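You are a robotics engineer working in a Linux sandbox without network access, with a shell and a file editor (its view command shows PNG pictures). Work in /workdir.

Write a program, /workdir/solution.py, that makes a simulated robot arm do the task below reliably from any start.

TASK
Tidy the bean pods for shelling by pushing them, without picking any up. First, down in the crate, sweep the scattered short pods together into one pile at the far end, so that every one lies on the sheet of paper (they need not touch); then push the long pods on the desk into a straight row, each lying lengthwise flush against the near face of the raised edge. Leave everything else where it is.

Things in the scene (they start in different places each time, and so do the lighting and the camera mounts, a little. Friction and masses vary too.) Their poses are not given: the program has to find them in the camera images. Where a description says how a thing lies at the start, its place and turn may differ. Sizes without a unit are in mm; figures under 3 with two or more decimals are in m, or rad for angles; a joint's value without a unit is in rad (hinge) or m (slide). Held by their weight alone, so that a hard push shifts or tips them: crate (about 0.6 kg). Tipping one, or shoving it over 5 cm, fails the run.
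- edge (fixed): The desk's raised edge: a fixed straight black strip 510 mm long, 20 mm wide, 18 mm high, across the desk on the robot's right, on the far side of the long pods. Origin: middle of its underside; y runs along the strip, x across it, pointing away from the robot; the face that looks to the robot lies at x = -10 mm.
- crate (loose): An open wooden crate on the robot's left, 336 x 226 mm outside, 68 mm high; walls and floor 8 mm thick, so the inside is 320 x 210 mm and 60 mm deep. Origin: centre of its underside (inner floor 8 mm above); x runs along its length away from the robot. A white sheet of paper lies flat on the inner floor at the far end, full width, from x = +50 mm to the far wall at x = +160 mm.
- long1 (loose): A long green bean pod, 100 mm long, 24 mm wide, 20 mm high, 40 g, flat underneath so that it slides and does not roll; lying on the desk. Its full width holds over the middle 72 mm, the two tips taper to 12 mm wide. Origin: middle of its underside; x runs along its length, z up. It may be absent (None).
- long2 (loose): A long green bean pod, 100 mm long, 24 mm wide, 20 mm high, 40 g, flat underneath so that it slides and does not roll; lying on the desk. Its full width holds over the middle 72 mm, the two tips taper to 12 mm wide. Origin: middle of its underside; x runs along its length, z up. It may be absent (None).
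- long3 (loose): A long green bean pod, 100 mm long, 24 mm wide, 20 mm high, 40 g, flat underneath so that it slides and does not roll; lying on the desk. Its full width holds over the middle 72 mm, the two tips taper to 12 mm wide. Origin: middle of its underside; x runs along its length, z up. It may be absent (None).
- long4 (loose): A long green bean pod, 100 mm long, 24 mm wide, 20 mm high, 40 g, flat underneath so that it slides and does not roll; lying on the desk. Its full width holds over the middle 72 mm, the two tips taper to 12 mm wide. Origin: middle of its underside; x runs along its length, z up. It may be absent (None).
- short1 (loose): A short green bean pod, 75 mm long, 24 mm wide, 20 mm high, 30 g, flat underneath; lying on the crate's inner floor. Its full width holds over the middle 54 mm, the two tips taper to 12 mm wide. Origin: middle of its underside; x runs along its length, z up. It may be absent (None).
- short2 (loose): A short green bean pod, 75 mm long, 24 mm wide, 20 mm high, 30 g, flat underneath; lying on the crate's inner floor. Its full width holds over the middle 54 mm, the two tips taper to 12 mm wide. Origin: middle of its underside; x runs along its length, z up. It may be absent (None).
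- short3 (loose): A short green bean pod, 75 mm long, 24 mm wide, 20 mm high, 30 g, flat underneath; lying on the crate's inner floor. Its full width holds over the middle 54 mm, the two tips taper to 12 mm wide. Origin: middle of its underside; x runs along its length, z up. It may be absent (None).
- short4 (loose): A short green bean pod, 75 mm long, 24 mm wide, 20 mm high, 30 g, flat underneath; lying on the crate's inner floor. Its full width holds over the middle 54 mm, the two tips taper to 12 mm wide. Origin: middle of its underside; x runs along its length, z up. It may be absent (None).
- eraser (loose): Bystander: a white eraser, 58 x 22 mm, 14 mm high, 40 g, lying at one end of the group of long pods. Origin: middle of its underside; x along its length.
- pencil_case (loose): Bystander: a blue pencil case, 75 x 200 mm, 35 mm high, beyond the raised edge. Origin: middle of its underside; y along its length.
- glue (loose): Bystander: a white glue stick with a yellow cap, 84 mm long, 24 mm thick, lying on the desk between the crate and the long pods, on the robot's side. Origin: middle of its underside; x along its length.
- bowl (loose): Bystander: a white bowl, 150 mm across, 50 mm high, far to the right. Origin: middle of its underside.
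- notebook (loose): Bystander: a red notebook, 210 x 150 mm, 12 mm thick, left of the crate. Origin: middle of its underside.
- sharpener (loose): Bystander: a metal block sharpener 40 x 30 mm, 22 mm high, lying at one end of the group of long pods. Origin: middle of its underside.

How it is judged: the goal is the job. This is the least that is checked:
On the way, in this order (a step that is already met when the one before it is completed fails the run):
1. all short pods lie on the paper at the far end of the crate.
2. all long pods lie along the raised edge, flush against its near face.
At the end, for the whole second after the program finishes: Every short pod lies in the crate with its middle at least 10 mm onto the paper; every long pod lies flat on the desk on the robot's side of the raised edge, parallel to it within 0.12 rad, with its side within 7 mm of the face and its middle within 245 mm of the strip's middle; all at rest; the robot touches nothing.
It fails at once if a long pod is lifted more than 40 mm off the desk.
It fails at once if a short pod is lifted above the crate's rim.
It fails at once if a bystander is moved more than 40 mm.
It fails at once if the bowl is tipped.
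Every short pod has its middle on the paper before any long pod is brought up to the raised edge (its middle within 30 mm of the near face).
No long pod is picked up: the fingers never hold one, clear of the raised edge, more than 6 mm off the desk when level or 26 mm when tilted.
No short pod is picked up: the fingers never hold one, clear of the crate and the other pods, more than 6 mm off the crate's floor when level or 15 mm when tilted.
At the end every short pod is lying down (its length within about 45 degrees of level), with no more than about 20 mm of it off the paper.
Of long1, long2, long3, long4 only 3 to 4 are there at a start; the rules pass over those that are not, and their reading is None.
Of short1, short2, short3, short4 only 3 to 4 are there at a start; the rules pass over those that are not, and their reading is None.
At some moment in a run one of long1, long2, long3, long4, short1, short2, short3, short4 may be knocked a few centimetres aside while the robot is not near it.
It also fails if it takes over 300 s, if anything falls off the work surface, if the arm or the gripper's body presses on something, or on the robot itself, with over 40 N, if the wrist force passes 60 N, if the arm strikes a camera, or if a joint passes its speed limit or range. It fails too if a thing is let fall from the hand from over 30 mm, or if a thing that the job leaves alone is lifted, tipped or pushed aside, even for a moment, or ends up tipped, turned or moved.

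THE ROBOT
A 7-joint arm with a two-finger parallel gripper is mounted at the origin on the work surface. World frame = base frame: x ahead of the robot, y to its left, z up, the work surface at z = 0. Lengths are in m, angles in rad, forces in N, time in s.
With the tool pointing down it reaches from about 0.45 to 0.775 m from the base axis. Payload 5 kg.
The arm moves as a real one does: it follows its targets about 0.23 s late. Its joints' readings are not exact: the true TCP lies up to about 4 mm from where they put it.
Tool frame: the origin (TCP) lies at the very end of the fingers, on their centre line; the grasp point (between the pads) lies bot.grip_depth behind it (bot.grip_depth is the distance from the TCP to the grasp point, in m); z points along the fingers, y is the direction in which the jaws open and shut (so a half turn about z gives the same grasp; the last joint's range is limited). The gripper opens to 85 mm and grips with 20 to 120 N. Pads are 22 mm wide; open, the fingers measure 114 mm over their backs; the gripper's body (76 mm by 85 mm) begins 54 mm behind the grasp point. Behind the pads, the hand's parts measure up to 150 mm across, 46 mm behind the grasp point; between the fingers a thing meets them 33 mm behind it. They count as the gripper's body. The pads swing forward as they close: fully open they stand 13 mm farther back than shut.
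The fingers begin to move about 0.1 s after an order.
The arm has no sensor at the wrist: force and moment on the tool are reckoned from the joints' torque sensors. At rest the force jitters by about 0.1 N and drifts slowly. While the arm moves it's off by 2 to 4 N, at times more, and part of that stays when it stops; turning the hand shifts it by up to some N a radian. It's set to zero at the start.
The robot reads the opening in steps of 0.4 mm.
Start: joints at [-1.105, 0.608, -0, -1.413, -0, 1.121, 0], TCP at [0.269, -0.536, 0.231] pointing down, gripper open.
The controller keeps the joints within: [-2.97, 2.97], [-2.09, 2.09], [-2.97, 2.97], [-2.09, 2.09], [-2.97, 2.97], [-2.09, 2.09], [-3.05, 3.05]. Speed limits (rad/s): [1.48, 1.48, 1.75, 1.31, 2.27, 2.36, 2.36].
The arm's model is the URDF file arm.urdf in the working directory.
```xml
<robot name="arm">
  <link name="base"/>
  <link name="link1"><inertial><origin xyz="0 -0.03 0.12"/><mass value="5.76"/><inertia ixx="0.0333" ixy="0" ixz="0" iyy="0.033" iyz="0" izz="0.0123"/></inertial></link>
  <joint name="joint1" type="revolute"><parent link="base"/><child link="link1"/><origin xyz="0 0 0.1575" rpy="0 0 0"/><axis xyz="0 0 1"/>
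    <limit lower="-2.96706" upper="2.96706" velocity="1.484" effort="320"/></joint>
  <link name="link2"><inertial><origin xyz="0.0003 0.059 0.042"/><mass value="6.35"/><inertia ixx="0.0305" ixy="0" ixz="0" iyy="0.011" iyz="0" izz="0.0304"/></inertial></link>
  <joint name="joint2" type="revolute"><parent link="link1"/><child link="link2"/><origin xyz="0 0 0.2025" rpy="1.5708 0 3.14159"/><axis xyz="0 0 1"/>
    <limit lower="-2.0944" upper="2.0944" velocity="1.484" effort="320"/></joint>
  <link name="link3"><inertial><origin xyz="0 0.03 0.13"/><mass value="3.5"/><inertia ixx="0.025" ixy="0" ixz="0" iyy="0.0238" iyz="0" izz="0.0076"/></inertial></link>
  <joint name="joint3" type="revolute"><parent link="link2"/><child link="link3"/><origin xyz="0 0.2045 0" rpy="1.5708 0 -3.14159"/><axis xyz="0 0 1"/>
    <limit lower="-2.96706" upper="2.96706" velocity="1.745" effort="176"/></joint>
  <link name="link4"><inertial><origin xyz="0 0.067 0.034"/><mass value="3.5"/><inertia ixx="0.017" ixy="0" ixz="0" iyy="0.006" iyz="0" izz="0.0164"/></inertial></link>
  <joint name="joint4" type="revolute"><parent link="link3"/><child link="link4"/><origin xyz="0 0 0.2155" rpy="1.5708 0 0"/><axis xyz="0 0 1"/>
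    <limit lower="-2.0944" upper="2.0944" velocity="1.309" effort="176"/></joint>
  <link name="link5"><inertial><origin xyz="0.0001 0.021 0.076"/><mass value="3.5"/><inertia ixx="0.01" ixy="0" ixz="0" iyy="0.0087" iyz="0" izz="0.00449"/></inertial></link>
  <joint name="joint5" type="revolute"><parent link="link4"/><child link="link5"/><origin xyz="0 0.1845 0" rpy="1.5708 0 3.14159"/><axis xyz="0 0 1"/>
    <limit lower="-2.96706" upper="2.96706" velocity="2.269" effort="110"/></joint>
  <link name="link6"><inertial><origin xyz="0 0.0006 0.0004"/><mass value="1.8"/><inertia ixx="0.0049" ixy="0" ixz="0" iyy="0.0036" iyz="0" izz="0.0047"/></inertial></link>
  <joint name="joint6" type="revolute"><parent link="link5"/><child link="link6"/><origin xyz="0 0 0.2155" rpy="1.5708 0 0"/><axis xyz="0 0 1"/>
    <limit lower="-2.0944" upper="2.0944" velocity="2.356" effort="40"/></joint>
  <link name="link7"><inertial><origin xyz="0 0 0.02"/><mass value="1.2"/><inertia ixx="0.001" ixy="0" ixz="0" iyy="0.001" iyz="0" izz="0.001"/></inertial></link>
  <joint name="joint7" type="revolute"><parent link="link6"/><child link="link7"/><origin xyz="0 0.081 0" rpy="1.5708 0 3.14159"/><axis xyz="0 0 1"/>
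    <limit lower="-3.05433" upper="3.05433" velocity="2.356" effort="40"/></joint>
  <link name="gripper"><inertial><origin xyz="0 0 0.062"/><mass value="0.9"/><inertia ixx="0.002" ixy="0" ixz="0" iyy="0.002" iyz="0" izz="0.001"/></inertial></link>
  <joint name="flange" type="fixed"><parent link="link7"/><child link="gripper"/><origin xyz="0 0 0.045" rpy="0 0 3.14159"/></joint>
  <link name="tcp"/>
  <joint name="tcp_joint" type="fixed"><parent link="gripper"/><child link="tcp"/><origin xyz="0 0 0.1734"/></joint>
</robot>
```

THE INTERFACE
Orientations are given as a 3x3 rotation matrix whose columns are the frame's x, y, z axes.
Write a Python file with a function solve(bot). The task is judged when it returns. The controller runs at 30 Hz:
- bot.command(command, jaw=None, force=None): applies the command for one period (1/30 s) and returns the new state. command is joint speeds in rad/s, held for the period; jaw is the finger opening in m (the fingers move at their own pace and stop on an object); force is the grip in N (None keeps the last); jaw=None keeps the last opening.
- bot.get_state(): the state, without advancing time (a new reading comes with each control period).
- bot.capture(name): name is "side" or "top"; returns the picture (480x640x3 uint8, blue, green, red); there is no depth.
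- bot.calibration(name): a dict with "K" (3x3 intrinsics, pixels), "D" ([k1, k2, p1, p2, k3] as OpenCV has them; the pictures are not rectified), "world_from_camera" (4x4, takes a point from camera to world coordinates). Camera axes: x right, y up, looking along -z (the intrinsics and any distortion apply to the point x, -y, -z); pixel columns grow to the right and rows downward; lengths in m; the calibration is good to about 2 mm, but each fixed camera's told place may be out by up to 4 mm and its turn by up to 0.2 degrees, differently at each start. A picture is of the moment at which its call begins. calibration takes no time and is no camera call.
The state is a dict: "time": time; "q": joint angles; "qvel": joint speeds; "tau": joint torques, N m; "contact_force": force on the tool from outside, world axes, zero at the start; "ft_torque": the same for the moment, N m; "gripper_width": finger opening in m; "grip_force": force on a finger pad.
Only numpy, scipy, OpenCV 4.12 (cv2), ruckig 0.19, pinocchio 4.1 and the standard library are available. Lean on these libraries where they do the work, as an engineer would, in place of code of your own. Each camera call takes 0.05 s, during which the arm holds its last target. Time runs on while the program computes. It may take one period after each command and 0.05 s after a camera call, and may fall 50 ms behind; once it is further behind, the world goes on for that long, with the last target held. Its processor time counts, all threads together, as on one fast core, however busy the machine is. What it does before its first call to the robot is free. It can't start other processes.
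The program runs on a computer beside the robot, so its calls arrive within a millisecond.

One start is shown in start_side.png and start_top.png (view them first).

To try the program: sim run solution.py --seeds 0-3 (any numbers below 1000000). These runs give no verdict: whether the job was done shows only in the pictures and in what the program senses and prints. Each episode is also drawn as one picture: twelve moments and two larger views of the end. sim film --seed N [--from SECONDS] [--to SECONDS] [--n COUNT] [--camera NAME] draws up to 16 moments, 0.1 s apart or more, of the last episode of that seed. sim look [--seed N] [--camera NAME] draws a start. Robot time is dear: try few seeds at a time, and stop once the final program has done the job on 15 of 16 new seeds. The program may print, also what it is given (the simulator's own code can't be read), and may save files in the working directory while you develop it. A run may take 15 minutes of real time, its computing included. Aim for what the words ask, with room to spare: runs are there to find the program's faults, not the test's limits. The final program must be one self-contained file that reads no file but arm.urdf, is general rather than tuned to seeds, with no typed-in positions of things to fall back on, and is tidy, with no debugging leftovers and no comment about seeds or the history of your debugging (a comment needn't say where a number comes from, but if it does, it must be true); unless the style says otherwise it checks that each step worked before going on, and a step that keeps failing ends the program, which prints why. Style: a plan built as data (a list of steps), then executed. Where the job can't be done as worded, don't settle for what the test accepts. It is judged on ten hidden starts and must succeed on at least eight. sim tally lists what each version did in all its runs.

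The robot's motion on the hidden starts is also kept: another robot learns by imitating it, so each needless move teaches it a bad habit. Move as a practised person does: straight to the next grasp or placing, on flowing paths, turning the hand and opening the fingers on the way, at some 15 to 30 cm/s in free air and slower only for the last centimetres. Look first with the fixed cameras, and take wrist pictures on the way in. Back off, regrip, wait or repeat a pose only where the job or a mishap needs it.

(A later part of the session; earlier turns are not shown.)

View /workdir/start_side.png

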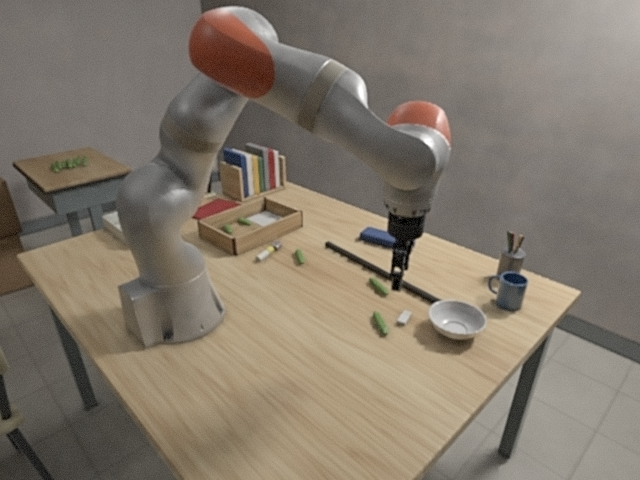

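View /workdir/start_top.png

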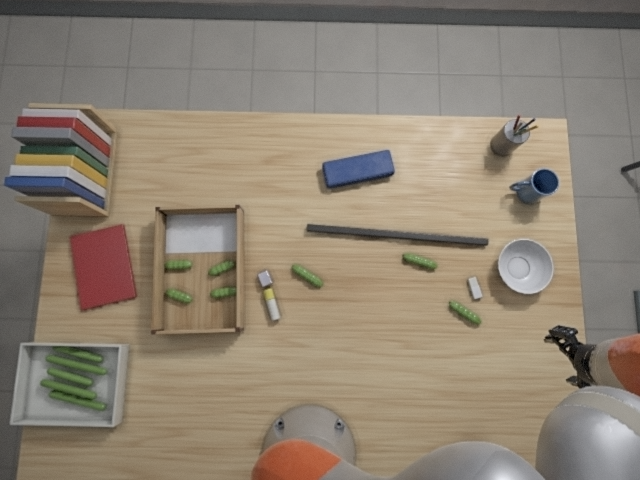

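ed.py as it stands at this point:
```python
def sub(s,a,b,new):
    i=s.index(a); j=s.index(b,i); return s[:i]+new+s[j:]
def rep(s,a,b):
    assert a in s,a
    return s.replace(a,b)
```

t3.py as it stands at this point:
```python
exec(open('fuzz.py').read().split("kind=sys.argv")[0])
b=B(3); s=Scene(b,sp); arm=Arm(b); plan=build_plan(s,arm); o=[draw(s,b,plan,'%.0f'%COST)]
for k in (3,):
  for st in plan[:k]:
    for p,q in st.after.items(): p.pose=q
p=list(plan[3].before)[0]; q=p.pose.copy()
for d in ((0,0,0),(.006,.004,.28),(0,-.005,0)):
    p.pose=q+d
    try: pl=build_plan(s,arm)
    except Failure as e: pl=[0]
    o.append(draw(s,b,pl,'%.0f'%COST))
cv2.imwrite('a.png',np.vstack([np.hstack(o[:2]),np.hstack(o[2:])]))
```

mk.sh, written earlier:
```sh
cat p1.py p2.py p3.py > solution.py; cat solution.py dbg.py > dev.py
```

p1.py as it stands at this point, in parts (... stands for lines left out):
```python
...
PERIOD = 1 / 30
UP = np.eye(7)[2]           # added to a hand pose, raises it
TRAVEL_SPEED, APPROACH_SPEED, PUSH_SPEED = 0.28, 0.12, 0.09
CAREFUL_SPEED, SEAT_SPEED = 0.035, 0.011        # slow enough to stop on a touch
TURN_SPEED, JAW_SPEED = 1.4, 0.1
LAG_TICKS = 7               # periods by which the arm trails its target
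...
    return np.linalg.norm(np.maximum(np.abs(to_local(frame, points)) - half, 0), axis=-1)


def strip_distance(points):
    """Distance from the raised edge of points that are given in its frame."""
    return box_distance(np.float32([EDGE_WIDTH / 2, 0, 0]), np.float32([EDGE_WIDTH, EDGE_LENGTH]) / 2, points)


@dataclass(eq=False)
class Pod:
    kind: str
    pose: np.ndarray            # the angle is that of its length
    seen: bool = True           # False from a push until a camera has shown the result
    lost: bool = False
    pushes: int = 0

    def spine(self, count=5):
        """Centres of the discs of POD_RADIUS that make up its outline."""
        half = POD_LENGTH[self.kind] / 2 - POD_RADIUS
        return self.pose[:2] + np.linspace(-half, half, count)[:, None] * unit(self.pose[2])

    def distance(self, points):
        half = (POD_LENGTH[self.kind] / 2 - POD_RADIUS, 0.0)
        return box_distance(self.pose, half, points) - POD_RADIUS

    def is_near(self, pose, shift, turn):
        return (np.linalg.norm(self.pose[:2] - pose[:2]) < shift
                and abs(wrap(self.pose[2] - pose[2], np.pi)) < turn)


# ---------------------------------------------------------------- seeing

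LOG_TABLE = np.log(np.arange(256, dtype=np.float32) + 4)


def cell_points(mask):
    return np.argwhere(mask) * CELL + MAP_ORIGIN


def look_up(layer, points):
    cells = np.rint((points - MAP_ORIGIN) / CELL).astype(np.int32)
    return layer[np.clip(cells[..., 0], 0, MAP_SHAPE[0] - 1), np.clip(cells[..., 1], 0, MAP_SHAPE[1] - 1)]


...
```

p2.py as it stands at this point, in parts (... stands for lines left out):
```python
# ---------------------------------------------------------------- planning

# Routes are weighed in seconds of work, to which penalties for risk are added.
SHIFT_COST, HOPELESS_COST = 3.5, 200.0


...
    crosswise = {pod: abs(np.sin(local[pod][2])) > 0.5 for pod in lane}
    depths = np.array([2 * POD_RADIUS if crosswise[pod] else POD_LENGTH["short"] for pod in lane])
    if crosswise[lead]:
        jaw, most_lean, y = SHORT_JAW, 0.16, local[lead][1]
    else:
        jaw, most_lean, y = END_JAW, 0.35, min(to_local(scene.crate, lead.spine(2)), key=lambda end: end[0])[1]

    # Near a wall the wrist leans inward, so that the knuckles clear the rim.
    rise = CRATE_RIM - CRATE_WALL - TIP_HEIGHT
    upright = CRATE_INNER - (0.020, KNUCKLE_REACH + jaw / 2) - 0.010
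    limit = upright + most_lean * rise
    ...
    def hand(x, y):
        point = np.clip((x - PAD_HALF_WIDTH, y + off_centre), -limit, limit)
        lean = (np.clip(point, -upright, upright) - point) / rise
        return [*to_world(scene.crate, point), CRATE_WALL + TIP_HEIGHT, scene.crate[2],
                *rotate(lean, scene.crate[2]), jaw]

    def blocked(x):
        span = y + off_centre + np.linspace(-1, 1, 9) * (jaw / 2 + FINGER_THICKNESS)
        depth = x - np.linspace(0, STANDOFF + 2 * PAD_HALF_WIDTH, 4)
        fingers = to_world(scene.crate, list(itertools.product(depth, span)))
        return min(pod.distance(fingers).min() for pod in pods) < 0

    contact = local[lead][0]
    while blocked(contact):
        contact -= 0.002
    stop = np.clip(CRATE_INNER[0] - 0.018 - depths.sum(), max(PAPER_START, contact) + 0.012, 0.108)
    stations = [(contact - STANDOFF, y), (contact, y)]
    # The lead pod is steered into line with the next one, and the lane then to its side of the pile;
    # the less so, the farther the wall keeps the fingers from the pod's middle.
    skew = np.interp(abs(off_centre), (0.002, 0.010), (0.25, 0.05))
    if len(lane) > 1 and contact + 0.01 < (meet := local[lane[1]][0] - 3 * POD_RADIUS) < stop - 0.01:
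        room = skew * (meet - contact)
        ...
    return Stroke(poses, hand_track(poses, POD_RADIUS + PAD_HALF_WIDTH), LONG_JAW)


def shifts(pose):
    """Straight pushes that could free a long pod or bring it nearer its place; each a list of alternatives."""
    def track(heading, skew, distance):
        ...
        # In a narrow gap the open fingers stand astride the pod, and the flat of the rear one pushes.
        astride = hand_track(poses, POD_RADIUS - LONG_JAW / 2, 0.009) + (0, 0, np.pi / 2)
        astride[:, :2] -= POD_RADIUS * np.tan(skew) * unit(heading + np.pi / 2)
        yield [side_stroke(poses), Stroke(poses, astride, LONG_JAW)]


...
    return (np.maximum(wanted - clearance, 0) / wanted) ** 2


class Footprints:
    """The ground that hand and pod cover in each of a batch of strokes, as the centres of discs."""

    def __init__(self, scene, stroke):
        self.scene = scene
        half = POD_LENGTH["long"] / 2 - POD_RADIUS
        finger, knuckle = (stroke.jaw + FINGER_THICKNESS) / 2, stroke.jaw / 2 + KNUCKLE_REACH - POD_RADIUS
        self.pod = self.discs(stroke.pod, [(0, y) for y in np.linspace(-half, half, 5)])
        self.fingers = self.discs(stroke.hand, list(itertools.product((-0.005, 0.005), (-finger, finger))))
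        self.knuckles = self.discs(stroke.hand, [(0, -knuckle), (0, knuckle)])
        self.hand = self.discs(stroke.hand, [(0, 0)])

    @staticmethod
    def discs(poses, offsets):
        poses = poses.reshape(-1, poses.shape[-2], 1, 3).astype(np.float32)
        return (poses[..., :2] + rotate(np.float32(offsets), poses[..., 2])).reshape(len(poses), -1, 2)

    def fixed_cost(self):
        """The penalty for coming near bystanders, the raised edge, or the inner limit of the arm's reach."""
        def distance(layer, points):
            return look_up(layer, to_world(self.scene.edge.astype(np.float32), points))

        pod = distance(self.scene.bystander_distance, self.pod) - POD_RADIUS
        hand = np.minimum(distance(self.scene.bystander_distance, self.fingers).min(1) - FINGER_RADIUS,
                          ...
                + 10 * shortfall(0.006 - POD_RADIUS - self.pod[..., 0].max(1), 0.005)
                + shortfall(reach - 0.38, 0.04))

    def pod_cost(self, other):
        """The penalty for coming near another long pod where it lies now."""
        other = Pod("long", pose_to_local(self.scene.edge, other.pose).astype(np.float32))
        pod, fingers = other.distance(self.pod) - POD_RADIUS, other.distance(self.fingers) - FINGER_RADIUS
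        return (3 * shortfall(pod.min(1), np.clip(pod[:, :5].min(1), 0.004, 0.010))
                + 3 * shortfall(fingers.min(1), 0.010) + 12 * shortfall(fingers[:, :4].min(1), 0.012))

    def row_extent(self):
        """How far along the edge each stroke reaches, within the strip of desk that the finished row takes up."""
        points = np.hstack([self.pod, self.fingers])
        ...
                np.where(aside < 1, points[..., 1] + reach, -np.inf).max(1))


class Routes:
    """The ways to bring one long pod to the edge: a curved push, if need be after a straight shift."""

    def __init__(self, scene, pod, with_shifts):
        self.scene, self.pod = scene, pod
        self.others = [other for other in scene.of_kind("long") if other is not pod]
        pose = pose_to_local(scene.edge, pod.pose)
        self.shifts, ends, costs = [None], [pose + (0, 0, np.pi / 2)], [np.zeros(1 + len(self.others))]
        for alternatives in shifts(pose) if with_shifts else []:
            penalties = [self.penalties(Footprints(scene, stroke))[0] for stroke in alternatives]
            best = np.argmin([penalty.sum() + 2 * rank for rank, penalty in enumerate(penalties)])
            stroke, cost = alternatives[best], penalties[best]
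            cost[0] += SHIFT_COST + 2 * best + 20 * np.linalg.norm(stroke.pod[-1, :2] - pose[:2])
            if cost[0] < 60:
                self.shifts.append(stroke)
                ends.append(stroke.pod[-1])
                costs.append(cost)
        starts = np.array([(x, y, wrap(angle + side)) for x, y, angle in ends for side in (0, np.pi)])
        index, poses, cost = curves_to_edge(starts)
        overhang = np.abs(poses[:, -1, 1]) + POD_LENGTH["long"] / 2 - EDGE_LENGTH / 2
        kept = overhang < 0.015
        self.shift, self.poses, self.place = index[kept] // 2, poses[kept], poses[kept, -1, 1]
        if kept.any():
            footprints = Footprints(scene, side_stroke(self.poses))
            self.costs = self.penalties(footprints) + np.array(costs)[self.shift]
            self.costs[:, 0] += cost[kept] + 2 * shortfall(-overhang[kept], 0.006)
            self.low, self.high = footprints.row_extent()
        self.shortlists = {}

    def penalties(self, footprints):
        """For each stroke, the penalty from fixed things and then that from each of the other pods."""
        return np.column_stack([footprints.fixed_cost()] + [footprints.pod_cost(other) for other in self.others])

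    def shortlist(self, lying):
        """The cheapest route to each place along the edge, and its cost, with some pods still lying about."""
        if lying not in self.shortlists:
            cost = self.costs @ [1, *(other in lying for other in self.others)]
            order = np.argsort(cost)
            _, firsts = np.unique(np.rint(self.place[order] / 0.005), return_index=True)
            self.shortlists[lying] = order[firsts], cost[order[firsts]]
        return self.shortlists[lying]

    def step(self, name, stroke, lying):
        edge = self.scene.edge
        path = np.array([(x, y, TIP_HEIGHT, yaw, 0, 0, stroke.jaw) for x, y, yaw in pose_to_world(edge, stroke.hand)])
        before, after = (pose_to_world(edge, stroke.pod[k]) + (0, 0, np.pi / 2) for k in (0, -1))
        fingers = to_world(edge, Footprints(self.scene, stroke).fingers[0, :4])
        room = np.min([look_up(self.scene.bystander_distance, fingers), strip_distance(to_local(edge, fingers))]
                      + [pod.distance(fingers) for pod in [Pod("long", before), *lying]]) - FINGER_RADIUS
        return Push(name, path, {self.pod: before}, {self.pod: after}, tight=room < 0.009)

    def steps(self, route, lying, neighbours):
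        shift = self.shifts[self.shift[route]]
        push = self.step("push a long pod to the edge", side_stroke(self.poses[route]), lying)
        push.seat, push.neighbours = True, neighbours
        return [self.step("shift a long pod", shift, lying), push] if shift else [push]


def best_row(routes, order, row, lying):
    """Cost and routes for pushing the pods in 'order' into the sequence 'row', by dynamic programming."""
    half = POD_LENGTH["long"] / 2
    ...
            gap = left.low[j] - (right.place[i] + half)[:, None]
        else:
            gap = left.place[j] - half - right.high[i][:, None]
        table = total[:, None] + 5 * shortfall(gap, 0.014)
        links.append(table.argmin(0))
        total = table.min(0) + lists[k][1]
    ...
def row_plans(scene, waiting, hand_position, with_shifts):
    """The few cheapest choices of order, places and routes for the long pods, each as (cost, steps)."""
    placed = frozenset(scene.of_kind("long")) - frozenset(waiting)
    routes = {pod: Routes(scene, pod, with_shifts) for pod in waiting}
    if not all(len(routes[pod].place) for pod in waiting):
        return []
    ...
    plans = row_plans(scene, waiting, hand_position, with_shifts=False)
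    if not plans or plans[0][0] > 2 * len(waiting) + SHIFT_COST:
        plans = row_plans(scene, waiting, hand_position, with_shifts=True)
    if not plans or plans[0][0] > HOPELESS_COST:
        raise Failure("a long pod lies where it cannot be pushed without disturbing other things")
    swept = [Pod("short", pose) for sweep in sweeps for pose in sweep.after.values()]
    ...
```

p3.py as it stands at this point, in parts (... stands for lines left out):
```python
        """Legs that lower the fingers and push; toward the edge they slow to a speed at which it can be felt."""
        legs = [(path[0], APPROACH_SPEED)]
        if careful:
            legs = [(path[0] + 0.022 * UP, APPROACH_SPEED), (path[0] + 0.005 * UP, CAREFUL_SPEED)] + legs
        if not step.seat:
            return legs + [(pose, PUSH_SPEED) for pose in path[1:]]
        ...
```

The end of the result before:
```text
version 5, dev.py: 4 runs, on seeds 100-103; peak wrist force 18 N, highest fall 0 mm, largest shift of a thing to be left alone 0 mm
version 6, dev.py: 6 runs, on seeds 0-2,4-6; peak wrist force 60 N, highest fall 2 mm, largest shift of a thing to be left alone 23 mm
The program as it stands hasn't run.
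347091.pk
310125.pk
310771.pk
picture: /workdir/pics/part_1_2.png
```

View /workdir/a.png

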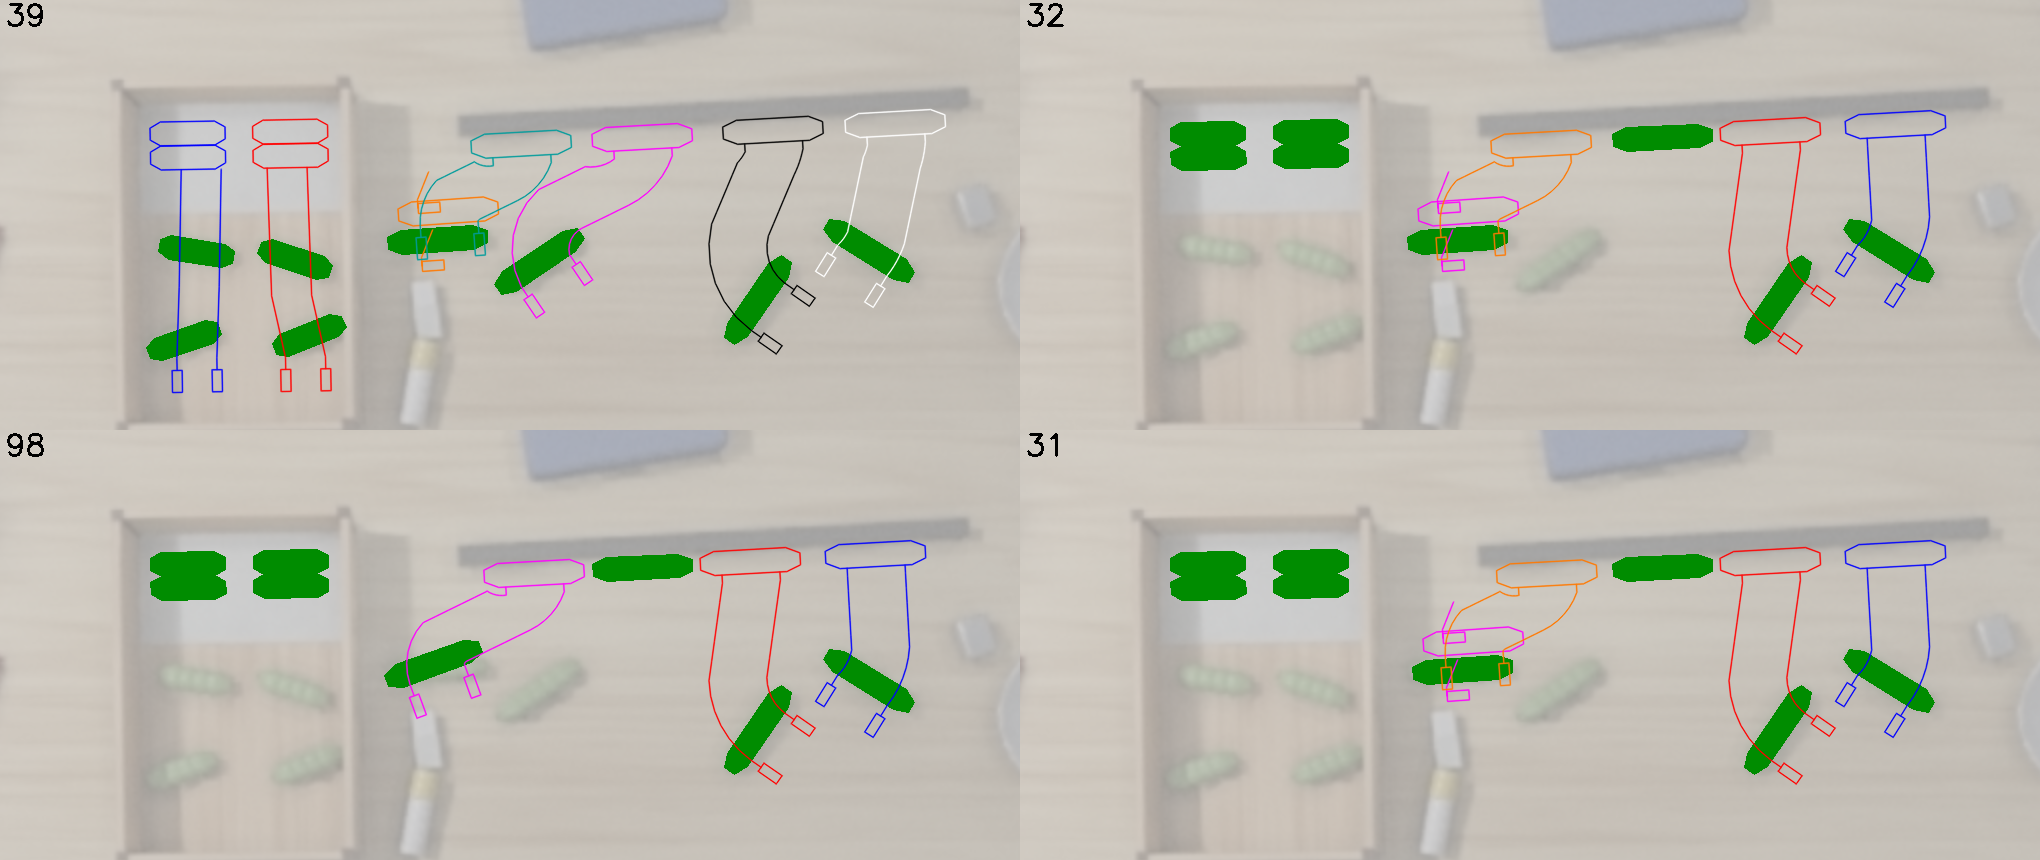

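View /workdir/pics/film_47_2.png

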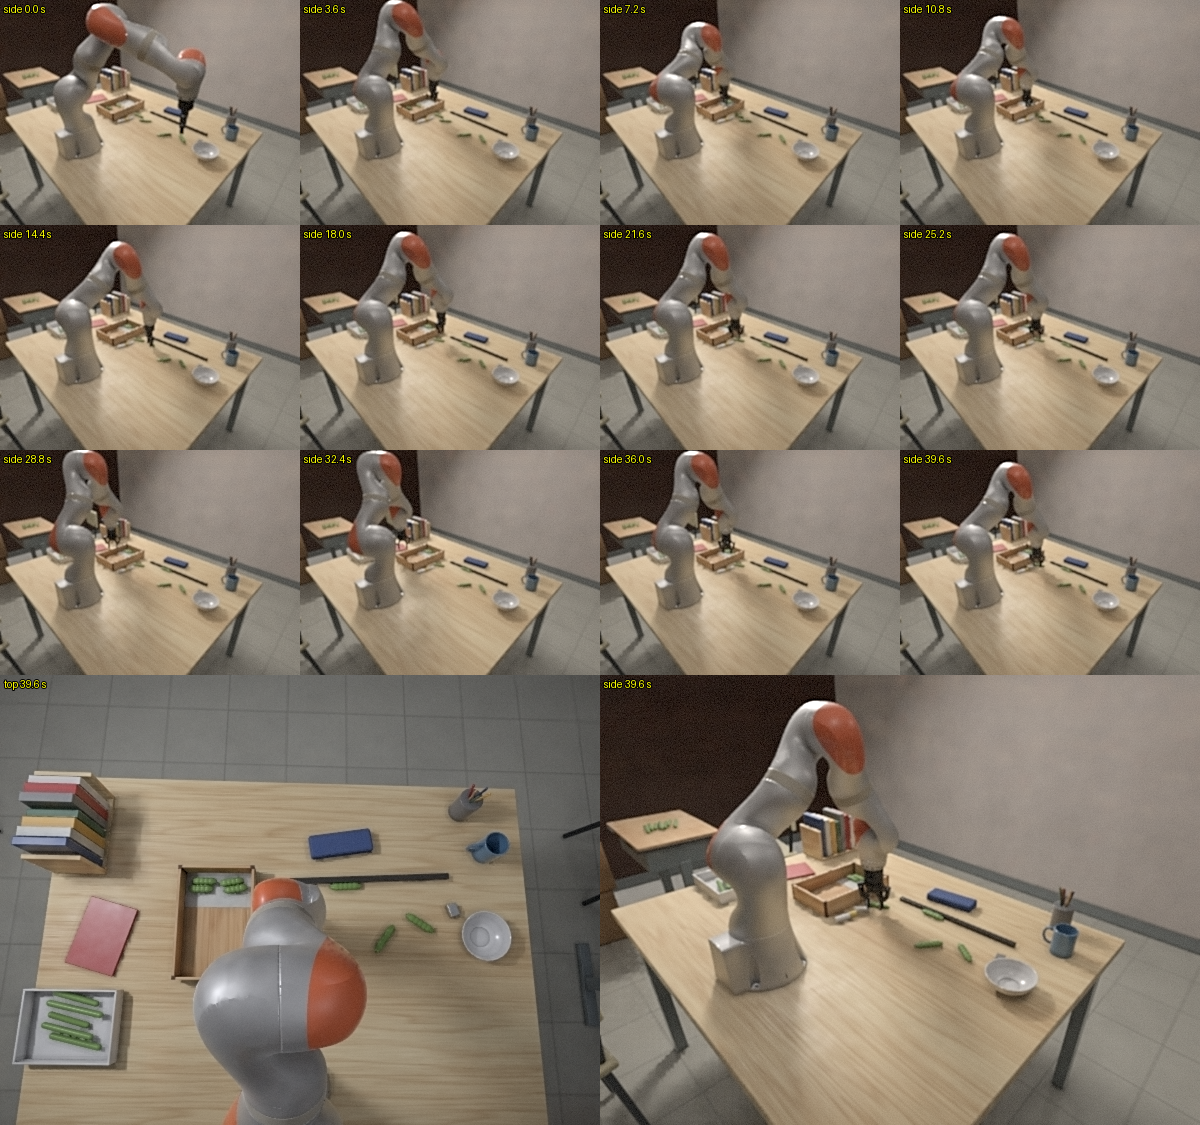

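```bash
cd /workdir; python - <<'E'
from ed import *
s=open('p2.py').read()
s=sub(s,"@dataclass\nclass Stroke","def shifts",'''@dataclass
class Stroke:
    """Planar poses, in the edge's frame, of a long pod and of the hand that pushes it; or a batch of such."""
    pod: np.ndarray         # the angle is square to the pod's length
    hand: np.ndarray
    jaw: np.ndarray


def discs(poses, ahead, aside):
    """Points at every pairing of two sets of offsets from each pose; a row of them for each stroke."""
    poses = poses.reshape(-1, poses.shape[-2], 1, 1, 3).astype(np.float32)
    aside = np.float32(aside).reshape(-1, 1, 1, np.shape(aside)[-1])
    offsets = np.stack(np.broadcast_arrays(np.float32(ahead)[:, None], aside), -1)
    return (poses[..., :2] + rotate(offsets, poses[..., 2])).reshape(len(poses), -1, 2)


def clearance(scene, layer, points):
    """Looks up a distance map at points in the edge's frame."""
    return look_up(layer, to_world(scene.edge.astype(np.float32), points))


def knuckle_clearance(scene, hand, jaw):
    knuckles = discs(hand, [0], np.multiply.outer(jaw / 2 + KNUCKLE_REACH - POD_RADIUS, (-1, 1)))
    return clearance(scene, scene.tall_distance, knuckles).min(1) - POD_RADIUS - 0.002


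def side_stroke(scene, poses):
    """A push with both fingertips on the pod's side; they stand closer if the knuckles lack room."""
    hand = hand_track(poses, POD_RADIUS + PAD_HALF_WIDTH)
    lacking = np.clip(HAND_MARGIN - knuckle_clearance(scene, hand, LONG_JAW), 0, 0.010)
    return Stroke(poses, hand, LONG_JAW - 2 * lacking)


''')
s=rep(s,"def shifts(pose):","def shifts(scene, pose):")
s=rep(s,"yield [side_stroke(poses),","yield [side_stroke(scene, poses),")
s=rep(s,"    jaw: np.ndarray\n","    jaw: np.ndarray | float\n")
s=sub(s,"class Footprints","    def pod_cost",'''class Footprints:
    """The ground that hand and pod cover in each of a batch of strokes, as the centres of discs."""

    def __init__(self, scene, stroke):
        self.scene, self.stroke = scene, stroke
        self.pod = discs(stroke.pod, [0], np.linspace(-1, 1, 5) * (POD_LENGTH["long"] / 2 - POD_RADIUS))
        self.fingers = discs(stroke.hand, [-0.005, 0.005], np.multiply.outer(stroke.jaw + FINGER_THICKNESS, (-0.5, 0.5)))

    def fixed_cost(self):
        """The penalty for coming near bystanders, the raised edge, or the inner limit of the arm's reach."""
        scene, stroke = self.scene, self.stroke
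        pod = clearance(scene, scene.bystander_distance, self.pod) - POD_RADIUS
        hand = np.minimum(clearance(scene, scene.bystander_distance, self.fingers).min(1) - FINGER_RADIUS,
                          knuckle_clearance(scene, stroke.hand, stroke.jaw))
        strip = strip_distance(self.fingers).min(1) - FINGER_RADIUS
        reach = np.linalg.norm(discs(stroke.hand, [0], [0]) - to_local(scene.edge, np.zeros(2)), axis=-1).min(1)
        collides = (np.minimum(hand, strip) < 0.002) | (pod.min(1) < np.minimum(pod[:, :5].min(1) - 0.001, 0.002))
        return (FORBIDDEN * collides + 40 * shortfall(pod.min(1), np.clip(pod[:, :5].min(1), 0.004, 0.018))
                + 40 * shortfall(hand, HAND_MARGIN) + 60 * shortfall(strip, 0.009)
                + 10 * shortfall(0.006 - POD_RADIUS - self.pod[..., 0].max(1), 0.005) + shortfall(reach - 0.38, 0.04))

''')
s=sub(s,"        return (3 * shortfall(pod.min(1)","    def row_extent",'''        landing = fingers[:, :4].min(1)
        return (8 * shortfall(pod.min(1), np.clip(pod[:, :5].min(1), 0.004, 0.012))
                + 6 * shortfall(fingers.min(1), 0.010) + 12 * shortfall(landing, 0.012) + FORBIDDEN * (landing < 0))

''')
s=sub(s,"class Routes","    def penalties",'''class Routes:
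    """The ways to bring one long pod to the edge: a curved push, if need be after straight shifts."""

    def __init__(self, scene, pod, placed, with_shifts):
        self.scene, self.pod = scene, pod
        self.others = [other for other in scene.of_kind("long") if other is not pod]
        # A lead-up is (its shifts, the pose it leaves the pod in, its costs).
        self.lead_ups = [((), pose_to_local(scene.edge, pod.pose), np.zeros(1 + len(self.others)))]
        if with_shifts:
            self.lead_ups += self.extend(self.lead_ups[0])
        self.add_curves()
        if with_shifts and self.shortlist(placed)[1].min(initial=FORBIDDEN) > 4 * SHIFT_COST:
            for lead_up in sorted(self.lead_ups[1:], key=self.crowding)[:3]:
                self.lead_ups += self.extend(lead_up)
            self.add_curves()

    def extend(self, lead_up):
        """The lead-ups that add one shift to the given one."""
        strokes, pose, costs = lead_up
        extended = []
        for alternatives in shifts(self.scene, pose):
            penalties = np.vstack([self.penalties(Footprints(self.scene, stroke)) for stroke in alternatives])
            penalties[1:, 0] += 2
            best = penalties.sum(1).argmin()
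            stroke, added = alternatives[best], penalties[best]
            added[0] += SHIFT_COST + 20 * np.linalg.norm(stroke.pod[-1, :2] - pose[:2])
            if added[0] < FORBIDDEN:
                extended.append(((*strokes, stroke), stroke.pod[-1] + (0, 0, np.pi / 2), costs + added))
        return extended

    def crowding(self, lead_up):
        """Low for a cheap lead-up that leaves the pod in the open."""
        _, pose, costs = lead_up
        room = clearance(self.scene, self.scene.bystander_distance, Pod("long", pose).spine())
        return costs[0] - 300 * np.minimum(room, 0.07).mean()

    def add_curves(self):
        starts = np.array([(x, y, wrap(angle + side * np.pi / 2)) for _, (x, y, angle), _ in self.lead_ups for side in (-1, 1)])
        index, poses, cost = curves_to_edge(starts)
        overhang = np.abs(poses[:, -1, 1]) + POD_LENGTH["long"] / 2 - EDGE_LENGTH / 2
        kept = overhang < 0.015
        self.lead_up, self.poses, self.place = index[kept] // 2, poses[kept], poses[kept, -1, 1]
        self.costs, self.shortlists = np.array([costs for _, _, costs in self.lead_ups])[self.lead_up], {}
        if kept.any():
            stroke = side_stroke(self.scene, self.poses)
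            footprints = Footprints(self.scene, stroke)
            self.costs += self.penalties(footprints)
            self.costs[:, 0] += cost[kept] + 2 * shortfall(-overhang[kept], 0.006) + 100 * (LONG_JAW - stroke.jaw)
            self.low, self.high = footprints.row_extent()

''')
s=rep(s,"""path = np.array([(x, y, TIP_HEIGHT, yaw, 0, 0, stroke.jaw) for x, y, yaw in pose_to_world(edge, stroke.hand)])""","""jaw = np.ravel(stroke.jaw)[0]
        path = np.array([(x, y, TIP_HEIGHT, yaw, 0, 0, jaw) for x, y, yaw in pose_to_world(edge, stroke.hand)])""")
s=sub(s,"        shift = self.shifts[self.shift","def best_row",'''        push = self.step("push a long pod to the edge", side_stroke(self.scene, self.poses[route]), lying)
        push.seat, push.neighbours = True, neighbours
        strokes = self.lead_ups[self.lead_up[route]][0]
        return [self.step("shift a long pod", stroke, lying) for stroke in strokes] + [push]


''')
s=rep(s,"Routes(scene, pod, with_shifts)","Routes(scene, pod, placed, with_shifts)")
s=rep(s,"SHIFT_COST, HOPELESS_COST = 3.5, 200.0","SHIFT_COST, FORBIDDEN = 3.5, 1000.0\nHAND_MARGIN = 0.016         # the room wanted between the hand and a bystander")
s=rep(s,"plans[0][0] > HOPELESS_COST","plans[0][0] > FORBIDDEN")
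s=rep(s,"total[:, None] + 5 * shortfall(gap, 0.014)","total[:, None] + 6 * shortfall(gap, 0.014)")
# short pods near a wall
s=rep(s,"""        jaw, most_lean, y = SHORT_JAW, 0.16, local[lead][1]
""","""        y = local[lead][1]
        jaw, most_lean = np.interp(abs(y), (0.050, 0.060), (SHORT_JAW, 0.8 * SHORT_JAW)), 0.19
""")
s=rep(s,"""    # Near a wall the wrist leans inward, so that the knuckles clear the rim.
""","""    # Near a wall the wrist leans inward, so that the knuckles clear the rim, and the outer finger leads,
    # so that the pod does not swing out past it.
    toe_in = -np.sign(y) * np.interp(abs(y), (0.045, 0.058), (0, 0.2)) * crosswise[lead]
""")
s=rep(s,"CRATE_WALL + TIP_HEIGHT, scene.crate[2],","CRATE_WALL + TIP_HEIGHT, scene.crate[2] + toe_in,")
s=sub(s,"        span = y + off_centre","        return min(pod.distance(fingers)",'''        ahead = np.linspace(-STANDOFF - PAD_HALF_WIDTH, PAD_HALF_WIDTH, 4)
        aside = np.linspace(-1, 1, 9) * (jaw / 2 + FINGER_THICKNESS)
        fingers = discs(np.array([hand(x, y)])[:, [0, 1, 3]], ahead, aside)
''')
s=rep(s,"while blocked(contact):","while contact > -CRATE_INNER[0] and blocked(contact):")
s=rep(s,"np.interp(abs(off_centre), (0.002, 0.010), (0.25, 0.05))","np.interp(abs(off_centre), (0.0, 0.008), (0.22, 0.05))")
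# move discs() to the geometry section
d=s[s.index("def discs("):s.index("def clearance(")]; s=s.replace(d,"")
open('p2.py','w').write(s)
s=open('p1.py').read()
s=rep(s,"def strip_distance",d+"def strip_distance")
s=rep(s,"CAREFUL_SPEED, SEAT_SPEED = 0.035","CAREFUL_SPEED, SEAT_SPEED = 0.030")
open('p1.py','w').write(s)
s=open('p3.py').read()
s=rep(s,"""(path[0] + 0.005 * UP, CAREFUL_SPEED)] + legs""","""(path[0], CAREFUL_SPEED)]""")
s=rep(s,"(path[0] + 0.022 * UP, APPROACH","(path[0] + 0.020 * UP, APPROACH")
open('p3.py','w').write(s)
E
sed -i 's/> HOP/> FOR/g' fuzz.py; sh mk.sh; python t3.py; cp a.png c.png; python tq.py; cp a.png d.png; python fuzz.py long
```

View /workdir/c.png

View /workdir/d.png

```text
0 0.25 s cost 23.3 ['sweep', 'sweep', 'push ', 'push ', 'shift', 'push ', 'withd'] [193, -54, -198] rmin 0.414 None
1 0.02 s cost 9.5 ['sweep', 'sweep', 'push ', 'push ', 'push ', 'withd'] [87, 201, -84] rmin 0.415 None
2 0.02 s cost 7.4 ['sweep', 'sweep', 'push ', 'push ', 'push ', 'withd'] [183, 44, -193] rmin 0.429 None
3 0.44 s cost 40.5 ['sweep', 'sweep', 'shift', 'push ', 'shift!', 'push ', 'push ', 'push ', 'withd'] [84, 194, -34, -160] rmin 0.396 None
4 0.02 s cost 8.2 ['sweep', 'sweep', 'push ', 'push ', 'push ', 'withd'] [198, -155, 72] rmin 0.418 None
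5 0.03 s cost 9.1 ['sweep', 'sweep', 'push ', 'push ', 'push ', 'withd'] [187, 69, -79] rmin 0.408 None
6 0.50 s cost 14.2 ['sweep', 'sweep', 'push ', 'push ', 'push ', 'push ', 'withd'] [148, -91, 27, -201] rmin 0.451 None
7 0.47 s cost 13.0 ['sweep', 'sweep', 'push ', 'push ', 'push ', 'push ', 'withd'] [187, 74, -50, -185] rmin 0.466 None
8 0.48 s cost 15.4 ['sweep', 'sweep', 'shift', 'push ', 'push ', 'push ', 'push ', 'withd'] [201, 84, -48, -176] rmin 0.431 None
9 0.45 s cost 14.0 ['sweep', 'sweep', 'push ', 'push ', 'push !', 'push ', 'withd'] [198, 81, -29, -159] rmin 0.434 None
10 0.42 s cost 18.1 ['sweep', 'sweep', 'shift', 'push ', 'push ', 'push ', 'shift', 'push ', 'withd'] [197, 80, -56, -183] rmin 0.404 None
11 0.03 s cost 9.8 ['sweep', 'sweep', 'push ', 'push ', 'push ', 'push ', 'withd'] [199, 83, -147, -31] rmin 0.450 None
12 0.39 s cost 25.2 ['sweep', 'sweep', 'push ', 'push ', 'push ', 'shift', 'push ', 'withd'] [-193, -73, 41, 158] rmin 0.395 None
13 0.48 s cost 11.9 ['sweep', 'sweep', 'push ', 'push ', 'push ', 'push ', 'withd'] [191, 68, -63, -181] rmin 0.391 None
14 0.42 s cost 15.9 ['sweep', 'sweep', 'push ', 'push ', 'push ', 'shift', 'push ', 'withd'] [171, 56, -64, -176] rmin 0.389 None
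15 0.02 s cost 6.7 ['sweep', 'sweep', 'push ', 'push ', 'push ', 'withd'] [170, 43, -192] rmin 0.419 None
16 0.02 s cost 8.1 ['sweep', 'sweep', 'push ', 'push ', 'push ', 'withd'] [200, 14, -104] rmin 0.459 None
17 0.03 s cost 6.6 ['sweep', 'sweep', 'push ', 'push ', 'push ', 'push ', 'withd'] [181, 66, -48, -173] rmin 0.446 None
18 0.02 s cost 8.7 ['sweep', 'sweep', 'push ', 'push ', 'push ', 'withd'] [158, 31, -131] rmin 0.422 None
19 0.45 s cost 15.9 ['sweep', 'sweep', 'push !', 'shift', 'push ', 'push ', 'push ', 'withd'] [52, 167, -70, -199] rmin 0.401 None
20 0.26 s cost 13.1 ['sweep', 'sweep', 'push ', 'push ', 'shift', 'push ', 'withd'] [63, -54, -169] rmin 0.455 None
21 0.02 s cost 9.1 ['sweep', 'sweep', 'push ', 'push ', 'push ', 'withd'] [187, 25, -198] rmin 0.397 None
22 0.30 s cost 19.4 ['sweep', 'sweep', 'shift!', 'push ', 'push ', 'push ', 'push ', 'withd'] [199, -32, 76, -145] rmin 0.408 None
23 0.32 s cost 17.9 ['sweep', 'sweep', 'shift!', 'push ', 'push ', 'push ', 'shift', 'push ', 'withd'] [198, 66, -48, -164] rmin 0.421 None
24 0.03 s cost 7.9 ['sweep', 'sweep', 'push ', 'push ', 'push ', 'push ', 'withd'] [152, 35, -77, -189] rmin 0.389 None
25 0.02 s cost 5.9 ['sweep', 'sweep', 'push ', 'push ', 'push ', 'withd'] [142, -67, -188] rmin 0.411 None
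26 0.03 s cost 10.1 ['sweep', 'sweep', 'push ', 'push ', 'push ', 'push ', 'withd'] [144, 27, -88, -200] rmin 0.416 None
27 0.03 s cost 7.2 ['sweep', 'sweep', 'push ', 'push ', 'push ', 'withd'] [119, 4, -119] rmin 0.425 None
28 0.02 s cost 8.9 ['sweep', 'sweep', 'push ', 'push ', 'push ', 'withd'] [46, -82, -193] rmin 0.427 None
29 0.02 s cost 6.8 ['sweep', 'sweep', 'push ', 'push ', 'push ', 'withd'] [-31, -156, 201] rmin 0.426 None
30 0.04 s cost 10.2 ['sweep', 'sweep', 'push ', 'push ', 'push ', 'push ', 'withd'] [169, 54, -59, -179] rmin 0.440 None
31 0.31 s cost 12.8 ['sweep', 'sweep', 'push ', 'shift', 'push ', 'push ', 'withd'] [151, -154, -12] rmin 0.403 None
0 a long pod lies where it cannot be pushed without disturbing other things
0 a long pod lies where it cannot be pushed without disturbing other things
4 a long pod lies where it cannot be pushed without disturbing other things
[   7.74486509   12.1609928    18.33731128   22.90960649   81.77871021
 1061.67614279] 8 192
```

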